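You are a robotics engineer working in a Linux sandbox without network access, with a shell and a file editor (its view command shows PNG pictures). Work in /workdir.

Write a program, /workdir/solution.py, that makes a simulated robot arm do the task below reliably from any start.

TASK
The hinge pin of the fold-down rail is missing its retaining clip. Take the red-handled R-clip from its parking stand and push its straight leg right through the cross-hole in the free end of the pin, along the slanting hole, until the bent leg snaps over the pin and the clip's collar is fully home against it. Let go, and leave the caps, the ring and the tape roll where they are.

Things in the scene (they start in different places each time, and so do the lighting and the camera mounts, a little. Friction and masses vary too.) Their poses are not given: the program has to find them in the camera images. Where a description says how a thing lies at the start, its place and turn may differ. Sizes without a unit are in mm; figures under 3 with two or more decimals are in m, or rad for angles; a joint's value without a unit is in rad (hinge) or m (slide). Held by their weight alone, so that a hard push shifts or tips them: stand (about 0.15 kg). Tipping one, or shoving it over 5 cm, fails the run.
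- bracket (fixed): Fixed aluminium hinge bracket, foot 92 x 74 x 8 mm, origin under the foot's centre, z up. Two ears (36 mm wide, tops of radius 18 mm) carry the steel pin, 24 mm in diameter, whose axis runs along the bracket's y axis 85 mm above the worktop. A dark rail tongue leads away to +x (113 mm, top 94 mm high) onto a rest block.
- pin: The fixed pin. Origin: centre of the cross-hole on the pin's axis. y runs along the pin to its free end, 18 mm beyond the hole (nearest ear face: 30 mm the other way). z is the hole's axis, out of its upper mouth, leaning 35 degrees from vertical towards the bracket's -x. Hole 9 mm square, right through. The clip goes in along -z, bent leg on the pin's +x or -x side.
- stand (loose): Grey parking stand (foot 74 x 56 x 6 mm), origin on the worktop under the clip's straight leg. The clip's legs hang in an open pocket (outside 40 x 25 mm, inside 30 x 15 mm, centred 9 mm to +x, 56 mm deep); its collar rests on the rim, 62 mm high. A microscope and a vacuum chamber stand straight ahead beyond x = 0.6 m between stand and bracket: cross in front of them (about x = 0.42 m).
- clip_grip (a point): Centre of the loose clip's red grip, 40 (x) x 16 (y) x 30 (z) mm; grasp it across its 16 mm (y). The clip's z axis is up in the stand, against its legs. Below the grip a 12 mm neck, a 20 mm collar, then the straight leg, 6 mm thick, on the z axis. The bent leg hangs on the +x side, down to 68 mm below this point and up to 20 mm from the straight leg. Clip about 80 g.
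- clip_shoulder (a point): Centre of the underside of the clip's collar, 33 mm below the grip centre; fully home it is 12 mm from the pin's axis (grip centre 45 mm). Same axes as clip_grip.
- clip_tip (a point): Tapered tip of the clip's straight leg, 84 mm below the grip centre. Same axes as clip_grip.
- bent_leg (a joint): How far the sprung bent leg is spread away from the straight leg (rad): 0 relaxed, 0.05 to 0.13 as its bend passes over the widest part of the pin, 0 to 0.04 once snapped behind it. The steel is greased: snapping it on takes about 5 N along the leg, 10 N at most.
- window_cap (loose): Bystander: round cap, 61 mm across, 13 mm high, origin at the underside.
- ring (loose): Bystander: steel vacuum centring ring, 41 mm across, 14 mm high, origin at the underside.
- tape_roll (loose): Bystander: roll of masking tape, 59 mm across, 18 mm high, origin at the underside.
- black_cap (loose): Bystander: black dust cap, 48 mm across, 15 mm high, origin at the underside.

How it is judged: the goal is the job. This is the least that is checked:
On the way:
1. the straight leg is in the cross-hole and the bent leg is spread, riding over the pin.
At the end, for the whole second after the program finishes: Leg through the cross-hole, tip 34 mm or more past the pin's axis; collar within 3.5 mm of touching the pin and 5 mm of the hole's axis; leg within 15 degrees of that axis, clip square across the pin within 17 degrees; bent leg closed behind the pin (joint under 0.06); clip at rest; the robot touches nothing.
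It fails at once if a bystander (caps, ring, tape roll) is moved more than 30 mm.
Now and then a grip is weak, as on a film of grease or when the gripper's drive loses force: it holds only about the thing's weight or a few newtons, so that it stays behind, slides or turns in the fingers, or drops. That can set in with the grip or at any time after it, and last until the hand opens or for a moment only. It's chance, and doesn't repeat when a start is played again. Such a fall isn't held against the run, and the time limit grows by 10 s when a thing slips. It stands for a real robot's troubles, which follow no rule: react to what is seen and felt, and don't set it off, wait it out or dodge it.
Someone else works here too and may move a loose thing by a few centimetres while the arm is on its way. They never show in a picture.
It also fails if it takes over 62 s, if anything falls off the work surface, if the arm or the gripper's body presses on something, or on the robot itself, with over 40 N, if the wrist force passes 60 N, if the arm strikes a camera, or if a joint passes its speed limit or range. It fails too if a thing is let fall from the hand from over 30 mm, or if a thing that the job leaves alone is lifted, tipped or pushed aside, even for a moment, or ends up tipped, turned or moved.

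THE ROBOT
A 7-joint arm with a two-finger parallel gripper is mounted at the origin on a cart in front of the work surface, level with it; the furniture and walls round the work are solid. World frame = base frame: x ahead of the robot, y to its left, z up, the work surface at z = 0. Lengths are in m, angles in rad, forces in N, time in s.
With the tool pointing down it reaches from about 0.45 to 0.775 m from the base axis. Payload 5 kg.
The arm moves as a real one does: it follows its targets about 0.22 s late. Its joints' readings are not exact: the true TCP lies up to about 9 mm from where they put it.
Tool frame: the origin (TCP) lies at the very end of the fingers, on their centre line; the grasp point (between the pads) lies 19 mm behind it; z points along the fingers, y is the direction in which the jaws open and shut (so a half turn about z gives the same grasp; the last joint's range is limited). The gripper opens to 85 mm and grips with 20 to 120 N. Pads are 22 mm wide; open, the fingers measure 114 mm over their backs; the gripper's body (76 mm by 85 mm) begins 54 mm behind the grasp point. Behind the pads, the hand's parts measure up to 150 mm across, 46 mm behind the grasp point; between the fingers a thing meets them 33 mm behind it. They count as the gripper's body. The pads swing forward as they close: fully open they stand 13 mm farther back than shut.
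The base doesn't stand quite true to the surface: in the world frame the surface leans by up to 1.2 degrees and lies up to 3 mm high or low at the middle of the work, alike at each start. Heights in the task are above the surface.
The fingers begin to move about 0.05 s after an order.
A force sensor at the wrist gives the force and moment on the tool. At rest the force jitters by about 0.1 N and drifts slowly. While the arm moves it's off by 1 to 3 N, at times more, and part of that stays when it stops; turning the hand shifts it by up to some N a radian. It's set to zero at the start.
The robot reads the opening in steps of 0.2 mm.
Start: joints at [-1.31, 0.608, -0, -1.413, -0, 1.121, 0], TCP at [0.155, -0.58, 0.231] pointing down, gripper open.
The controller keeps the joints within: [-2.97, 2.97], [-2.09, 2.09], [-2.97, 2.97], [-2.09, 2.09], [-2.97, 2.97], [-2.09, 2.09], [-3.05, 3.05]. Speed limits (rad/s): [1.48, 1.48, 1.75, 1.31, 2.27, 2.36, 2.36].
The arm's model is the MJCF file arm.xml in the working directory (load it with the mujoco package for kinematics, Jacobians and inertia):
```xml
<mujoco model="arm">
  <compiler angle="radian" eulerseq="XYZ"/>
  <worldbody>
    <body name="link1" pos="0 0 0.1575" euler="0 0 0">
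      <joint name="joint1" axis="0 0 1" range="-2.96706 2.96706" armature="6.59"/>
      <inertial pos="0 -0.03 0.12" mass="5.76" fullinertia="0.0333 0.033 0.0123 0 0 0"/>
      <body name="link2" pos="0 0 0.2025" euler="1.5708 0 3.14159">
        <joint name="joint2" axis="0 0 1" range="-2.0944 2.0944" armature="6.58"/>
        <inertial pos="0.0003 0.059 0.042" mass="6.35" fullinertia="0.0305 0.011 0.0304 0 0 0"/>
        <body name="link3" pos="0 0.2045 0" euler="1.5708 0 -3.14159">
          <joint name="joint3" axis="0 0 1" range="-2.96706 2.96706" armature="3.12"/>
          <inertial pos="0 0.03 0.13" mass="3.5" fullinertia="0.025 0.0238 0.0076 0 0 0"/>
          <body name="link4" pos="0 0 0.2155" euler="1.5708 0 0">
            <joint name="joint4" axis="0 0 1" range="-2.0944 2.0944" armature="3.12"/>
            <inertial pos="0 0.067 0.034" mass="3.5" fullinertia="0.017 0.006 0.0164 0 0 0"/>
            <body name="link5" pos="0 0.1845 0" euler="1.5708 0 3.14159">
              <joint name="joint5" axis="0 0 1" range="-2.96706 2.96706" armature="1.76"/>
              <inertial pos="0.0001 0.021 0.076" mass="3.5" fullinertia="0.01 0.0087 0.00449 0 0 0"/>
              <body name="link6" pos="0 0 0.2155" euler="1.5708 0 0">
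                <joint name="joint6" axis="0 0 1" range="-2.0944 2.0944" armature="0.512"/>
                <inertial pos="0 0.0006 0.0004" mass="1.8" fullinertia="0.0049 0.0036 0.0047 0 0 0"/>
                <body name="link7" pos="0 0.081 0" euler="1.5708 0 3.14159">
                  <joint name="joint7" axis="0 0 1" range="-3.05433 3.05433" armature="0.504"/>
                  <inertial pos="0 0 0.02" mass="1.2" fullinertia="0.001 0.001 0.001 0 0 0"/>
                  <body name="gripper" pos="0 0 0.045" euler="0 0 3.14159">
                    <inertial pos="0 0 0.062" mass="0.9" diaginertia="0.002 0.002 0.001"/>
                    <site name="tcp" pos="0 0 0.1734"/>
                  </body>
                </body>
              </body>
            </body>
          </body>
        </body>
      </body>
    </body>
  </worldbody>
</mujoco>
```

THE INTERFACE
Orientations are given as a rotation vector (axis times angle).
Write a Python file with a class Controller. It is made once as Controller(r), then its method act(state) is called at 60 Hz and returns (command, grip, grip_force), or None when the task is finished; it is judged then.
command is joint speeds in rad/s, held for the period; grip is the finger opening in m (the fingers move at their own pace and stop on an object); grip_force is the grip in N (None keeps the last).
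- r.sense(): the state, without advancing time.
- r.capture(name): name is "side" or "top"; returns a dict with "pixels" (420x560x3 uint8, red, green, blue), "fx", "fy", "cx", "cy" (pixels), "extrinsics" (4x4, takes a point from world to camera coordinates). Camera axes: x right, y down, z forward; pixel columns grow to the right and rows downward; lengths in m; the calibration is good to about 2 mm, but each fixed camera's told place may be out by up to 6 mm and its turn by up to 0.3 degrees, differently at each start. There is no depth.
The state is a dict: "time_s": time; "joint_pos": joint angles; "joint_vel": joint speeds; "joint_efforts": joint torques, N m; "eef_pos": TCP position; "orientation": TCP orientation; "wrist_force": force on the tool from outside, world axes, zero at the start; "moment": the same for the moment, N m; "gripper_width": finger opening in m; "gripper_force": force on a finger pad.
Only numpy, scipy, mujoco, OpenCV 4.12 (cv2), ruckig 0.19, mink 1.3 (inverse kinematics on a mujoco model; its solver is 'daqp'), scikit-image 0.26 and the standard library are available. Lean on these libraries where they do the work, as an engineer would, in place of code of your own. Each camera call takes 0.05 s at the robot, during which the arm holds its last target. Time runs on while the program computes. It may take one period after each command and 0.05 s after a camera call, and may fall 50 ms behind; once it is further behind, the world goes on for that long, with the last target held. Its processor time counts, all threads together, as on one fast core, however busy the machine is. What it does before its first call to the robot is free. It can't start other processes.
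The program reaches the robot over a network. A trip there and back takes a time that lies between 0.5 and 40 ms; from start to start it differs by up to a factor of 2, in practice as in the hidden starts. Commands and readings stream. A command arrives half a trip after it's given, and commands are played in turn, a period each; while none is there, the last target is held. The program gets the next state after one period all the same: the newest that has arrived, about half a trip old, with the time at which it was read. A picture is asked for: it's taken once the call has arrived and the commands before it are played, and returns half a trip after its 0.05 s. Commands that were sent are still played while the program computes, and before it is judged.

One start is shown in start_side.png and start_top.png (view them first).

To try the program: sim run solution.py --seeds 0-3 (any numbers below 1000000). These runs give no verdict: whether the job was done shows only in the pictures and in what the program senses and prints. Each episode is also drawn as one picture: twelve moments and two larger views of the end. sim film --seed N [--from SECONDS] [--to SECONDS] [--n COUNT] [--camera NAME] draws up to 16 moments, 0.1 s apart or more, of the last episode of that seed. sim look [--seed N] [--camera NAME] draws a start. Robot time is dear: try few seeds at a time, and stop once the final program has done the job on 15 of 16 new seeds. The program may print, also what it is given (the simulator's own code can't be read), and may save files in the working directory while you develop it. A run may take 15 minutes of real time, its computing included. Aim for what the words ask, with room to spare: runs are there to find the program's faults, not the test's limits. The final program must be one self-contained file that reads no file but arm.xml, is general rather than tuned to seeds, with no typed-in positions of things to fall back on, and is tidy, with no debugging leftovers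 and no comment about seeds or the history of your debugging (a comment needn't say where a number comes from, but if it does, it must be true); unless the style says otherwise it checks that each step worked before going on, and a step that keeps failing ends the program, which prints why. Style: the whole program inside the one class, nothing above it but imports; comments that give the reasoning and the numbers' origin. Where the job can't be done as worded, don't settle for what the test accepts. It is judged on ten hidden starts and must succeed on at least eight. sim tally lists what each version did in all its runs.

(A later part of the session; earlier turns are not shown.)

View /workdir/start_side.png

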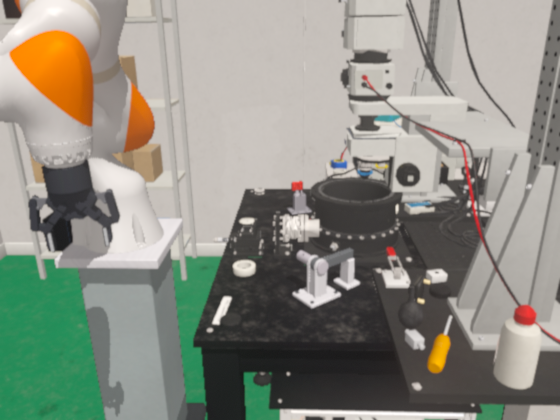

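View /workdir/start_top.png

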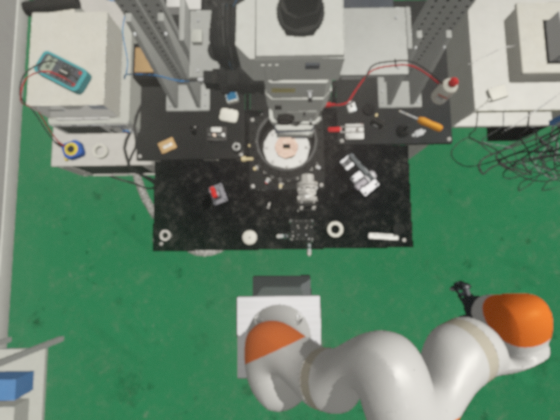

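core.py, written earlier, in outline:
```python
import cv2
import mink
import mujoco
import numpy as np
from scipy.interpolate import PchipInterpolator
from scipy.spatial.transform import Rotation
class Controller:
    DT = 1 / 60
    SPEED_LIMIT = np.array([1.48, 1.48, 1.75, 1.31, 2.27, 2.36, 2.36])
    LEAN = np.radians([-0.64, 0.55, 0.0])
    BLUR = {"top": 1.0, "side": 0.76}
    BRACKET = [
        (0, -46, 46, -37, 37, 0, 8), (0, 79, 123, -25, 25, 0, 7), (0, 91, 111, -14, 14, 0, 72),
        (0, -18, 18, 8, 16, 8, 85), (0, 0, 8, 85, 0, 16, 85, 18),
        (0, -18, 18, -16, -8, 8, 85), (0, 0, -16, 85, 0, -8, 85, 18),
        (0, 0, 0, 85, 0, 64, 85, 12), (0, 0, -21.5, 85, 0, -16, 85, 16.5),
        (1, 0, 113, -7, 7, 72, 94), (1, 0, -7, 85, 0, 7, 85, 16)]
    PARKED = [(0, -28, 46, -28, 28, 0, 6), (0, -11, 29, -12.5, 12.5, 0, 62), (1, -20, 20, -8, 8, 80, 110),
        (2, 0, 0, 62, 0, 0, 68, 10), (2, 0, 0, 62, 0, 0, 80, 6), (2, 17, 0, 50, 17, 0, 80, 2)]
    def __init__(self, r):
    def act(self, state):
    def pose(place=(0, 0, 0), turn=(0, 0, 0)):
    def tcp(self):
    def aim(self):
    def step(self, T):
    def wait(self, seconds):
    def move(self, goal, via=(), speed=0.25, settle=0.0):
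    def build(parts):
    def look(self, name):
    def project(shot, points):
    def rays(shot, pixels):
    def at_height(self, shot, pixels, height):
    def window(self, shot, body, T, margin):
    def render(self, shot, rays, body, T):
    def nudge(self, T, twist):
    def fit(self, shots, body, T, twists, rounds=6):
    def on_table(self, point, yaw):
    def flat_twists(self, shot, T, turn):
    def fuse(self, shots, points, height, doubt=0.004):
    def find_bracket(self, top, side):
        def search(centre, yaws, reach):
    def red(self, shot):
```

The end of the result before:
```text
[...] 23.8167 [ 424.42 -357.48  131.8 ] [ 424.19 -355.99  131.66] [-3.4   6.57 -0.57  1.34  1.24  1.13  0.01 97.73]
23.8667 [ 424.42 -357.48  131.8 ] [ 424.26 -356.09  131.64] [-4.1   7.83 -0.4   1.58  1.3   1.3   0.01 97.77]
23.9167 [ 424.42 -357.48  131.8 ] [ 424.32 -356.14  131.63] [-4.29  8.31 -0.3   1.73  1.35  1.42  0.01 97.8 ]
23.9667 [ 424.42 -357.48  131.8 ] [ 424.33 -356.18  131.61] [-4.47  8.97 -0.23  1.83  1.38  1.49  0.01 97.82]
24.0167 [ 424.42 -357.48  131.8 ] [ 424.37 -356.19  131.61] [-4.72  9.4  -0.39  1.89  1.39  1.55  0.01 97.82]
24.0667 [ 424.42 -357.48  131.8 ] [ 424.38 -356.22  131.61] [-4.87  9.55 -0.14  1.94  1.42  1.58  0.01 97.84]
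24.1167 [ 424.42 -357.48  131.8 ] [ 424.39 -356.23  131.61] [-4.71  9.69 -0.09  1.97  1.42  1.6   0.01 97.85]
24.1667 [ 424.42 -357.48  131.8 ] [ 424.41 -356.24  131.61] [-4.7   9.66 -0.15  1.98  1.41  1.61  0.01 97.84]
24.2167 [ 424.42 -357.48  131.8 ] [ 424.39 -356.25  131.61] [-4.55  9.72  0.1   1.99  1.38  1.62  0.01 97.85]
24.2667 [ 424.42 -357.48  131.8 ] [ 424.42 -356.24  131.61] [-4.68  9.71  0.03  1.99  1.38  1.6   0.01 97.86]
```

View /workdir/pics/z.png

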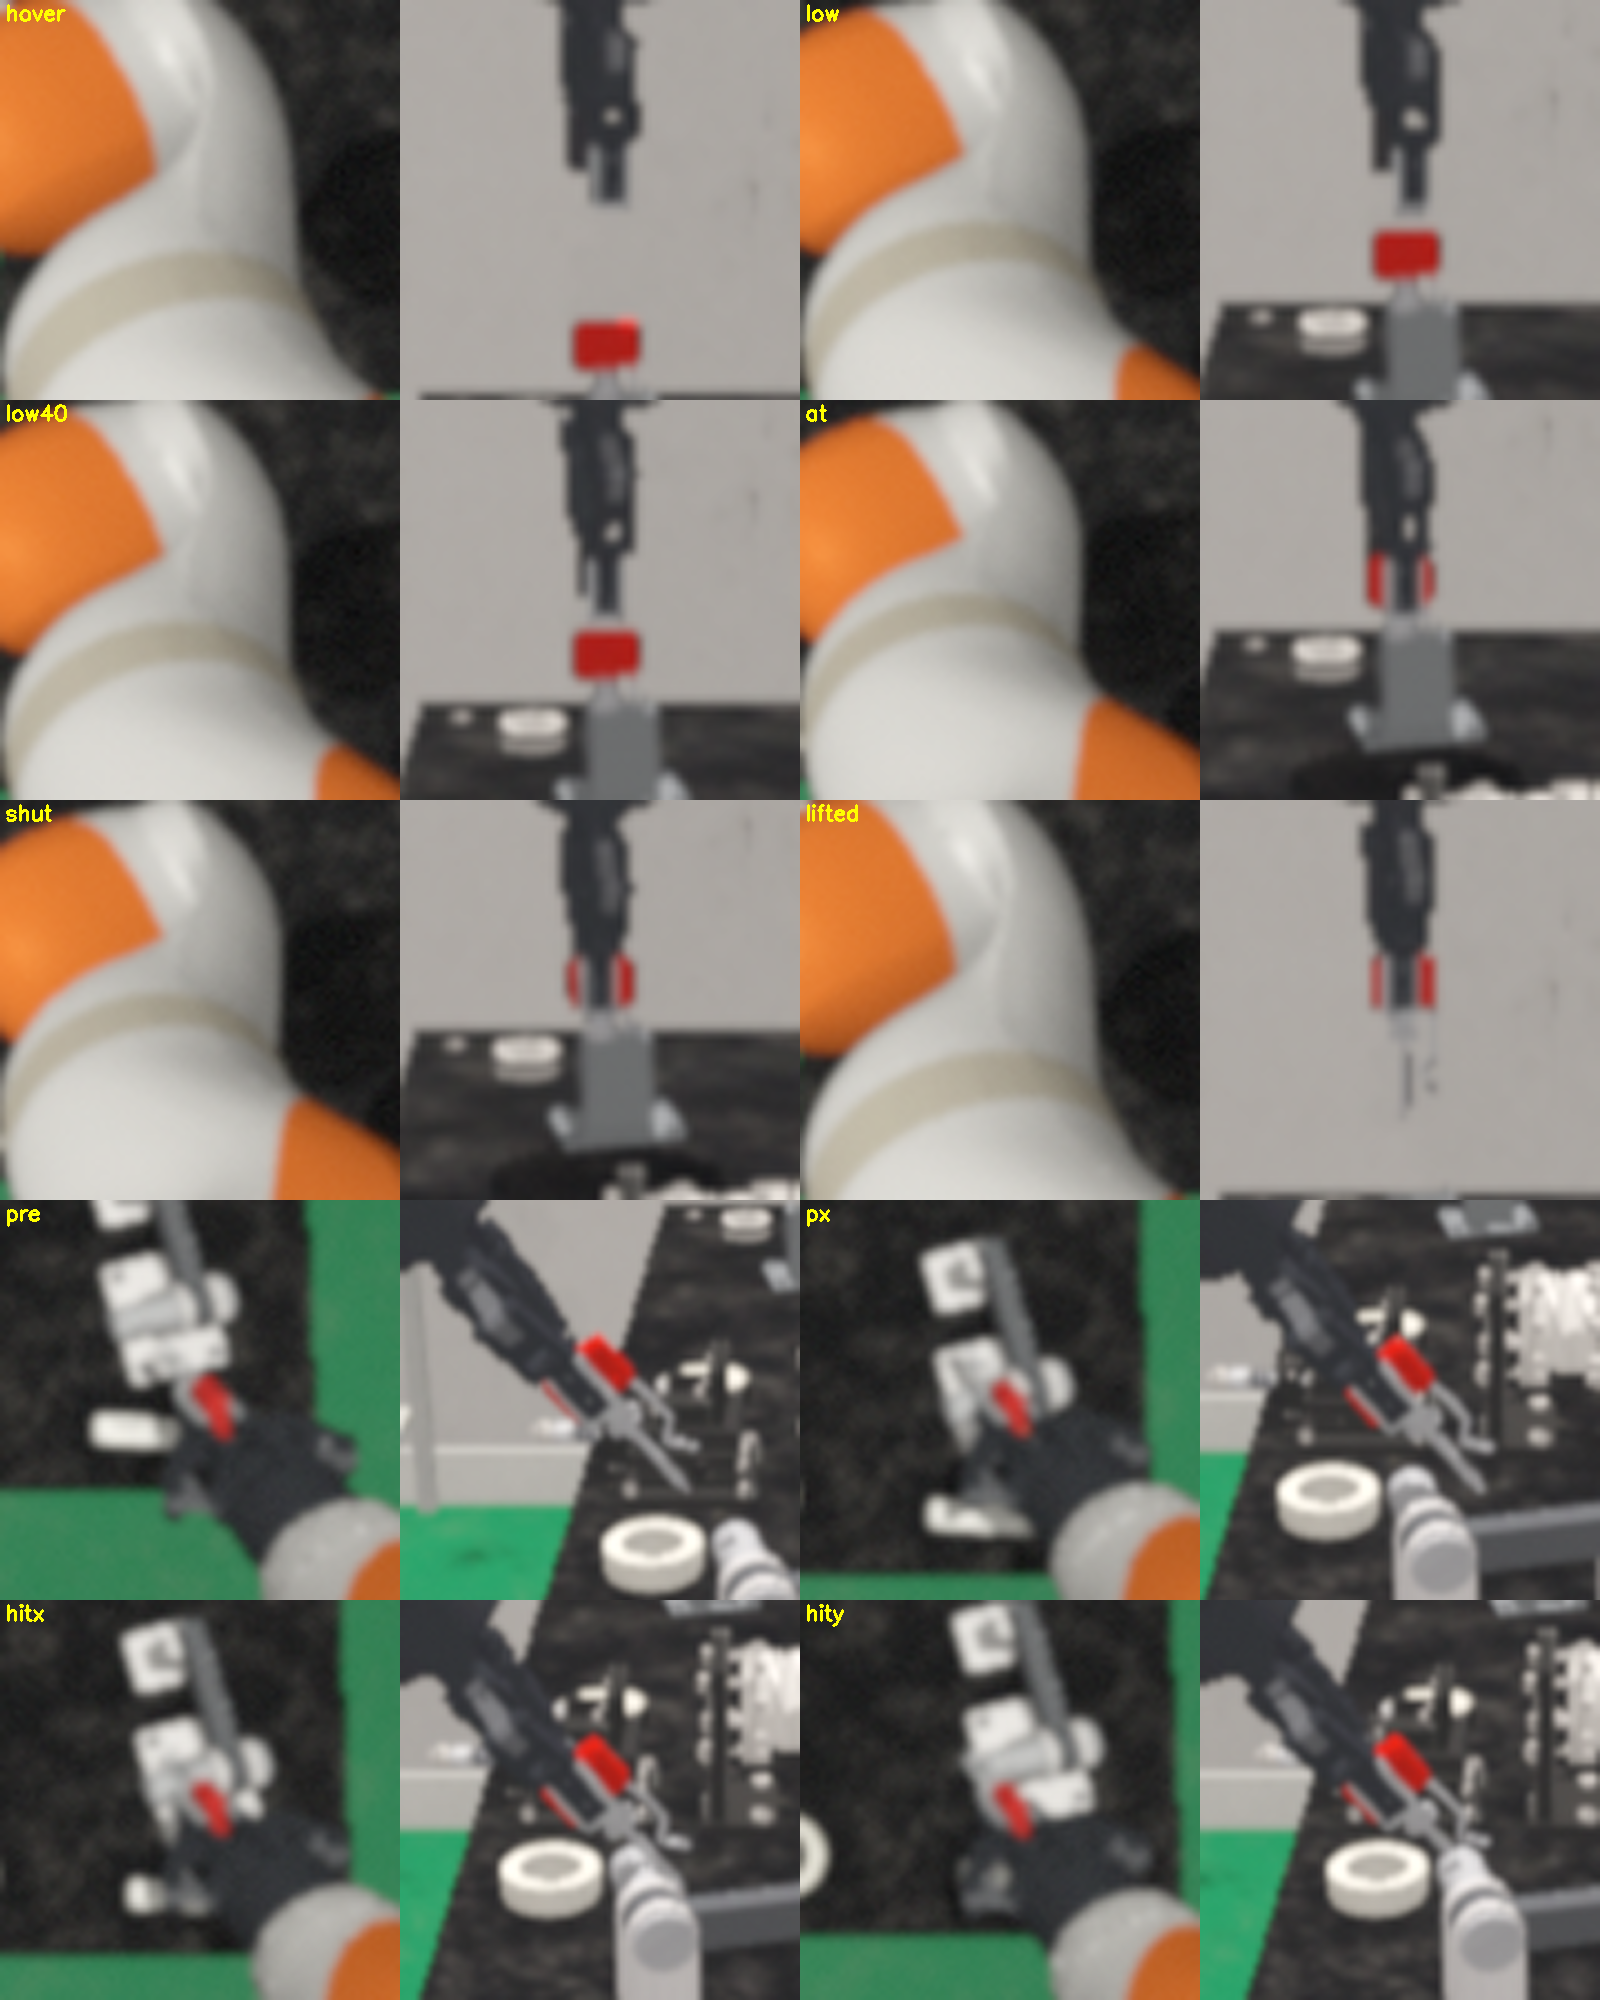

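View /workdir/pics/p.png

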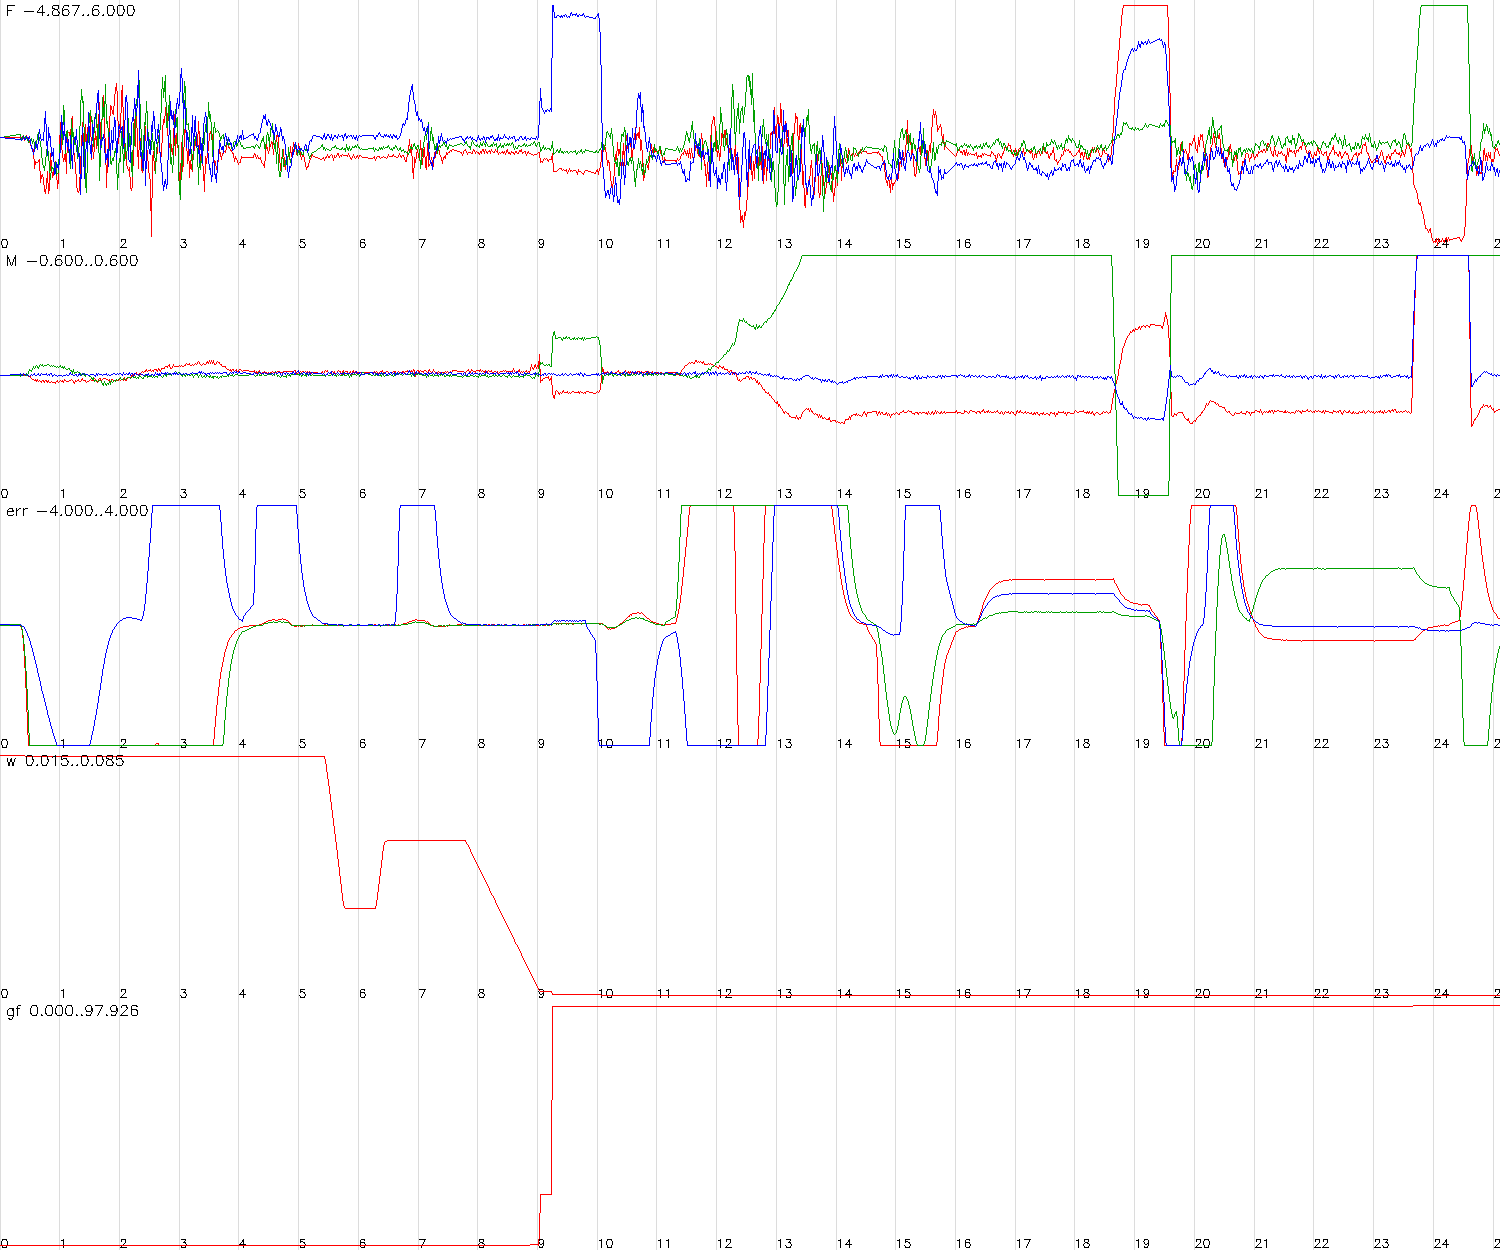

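```bash
cd /workdir; cat > t.py <<'E'
from core import *
import pickle
class C(Controller):
    def job(s): yield
c=C(None)
shots,log,info=pickle.load(open('d/ex0.pkl','rb'))
t=[]
for tag,top,side,st in shots:
    if tag in('pre','px','lifted'):
        T=c.pose(st['eef_pos'],st['orientation'])@c.pose([0,0,-.017],[np.pi,0,0])
        x,z=np.meshgrid(np.arange(-40,45,.14),np.arange(25,-100,-.14))
        P=np.dstack([x,0*x,z])/1e3@T[:3,:3].T+T[:3,3]
        u=c.project(side,P).astype(np.float32)
        im=cv2.remap(side['pixels'],u[...,0],u[...,1],cv2.INTER_CUBIC)
        for a in range(-40,45,10): cv2.line(im,(int((a+40)/.14),0),(int((a+40)/.14),900),(0,255,255) if a==0 else (0,110,0))
        for a in range(20,-100,-10): cv2.line(im,(0,int((25-a)/.14)),(900,int((25-a)/.14)),(0,255,255) if a==0 else (0,110,0))
        t.append(im)
cv2.imwrite('pics/z.png',np.hstack(t)[...,::-1])
pin=info['B']@c.pose([0,.046,.085],[0,-np.radians(35),0])
for p in ([0.44029285,-0.37391391,0.13960245],[0.4239239,-0.355613,0.13173126]): print(np.linalg.inv(pin)@np.r_[p,1]*1e3)
for x,y,yaw in((.46,-.29,14),(.46,-.29,30),(.5,-.33,14),(.46,-.33,20),(.56,-.42,46)):
  o=[]
  for tilt in (0,5,10,15,20):
    pin=c.pose([x,y,.005],[0,0,np.radians(yaw)])@c.pose([0,.046,.085],[0,-np.radians(35),0])
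    q=[]
    for p in([0,0,.134],[0,.038,.07],[0,0,.045]):
        w=(pin@c.pose(p,[0,np.radians(tilt),0])@[0,0,.2854,1])[:3]-[0,0,.36]; q.append(np.arccos((w@w-.3364)/.336))
    o.append(round(max(q),2))
  print(x,y,yaw,o)
E
python t.py
```

View /workdir/pics/z.png

```text
[  13.56817797   -3.97124702   50.98920252 1000.        ]
[-3.05210484e-02  1.79352828e+01  5.09609389e+01  1.00000000e+03]
0.46 -0.29 14 [np.float64(2.25), np.float64(2.22), np.float64(2.18), np.float64(2.14), np.float64(2.1)]
0.46 -0.29 30 [np.float64(2.12), np.float64(2.11), np.float64(2.09), np.float64(2.07), np.float64(2.05)]
0.5 -0.33 14 [np.float64(2.09), np.float64(2.06), np.float64(2.02), np.float64(1.98), np.float64(1.94)]
0.46 -0.33 20 [np.float64(2.12), np.float64(2.1), np.float64(2.07), np.float64(2.04), np.float64(2.01)]
0.56 -0.42 46 [np.float64(1.42), np.float64(1.43), np.float64(1.44), np.float64(1.45), np.float64(1.45)]
```

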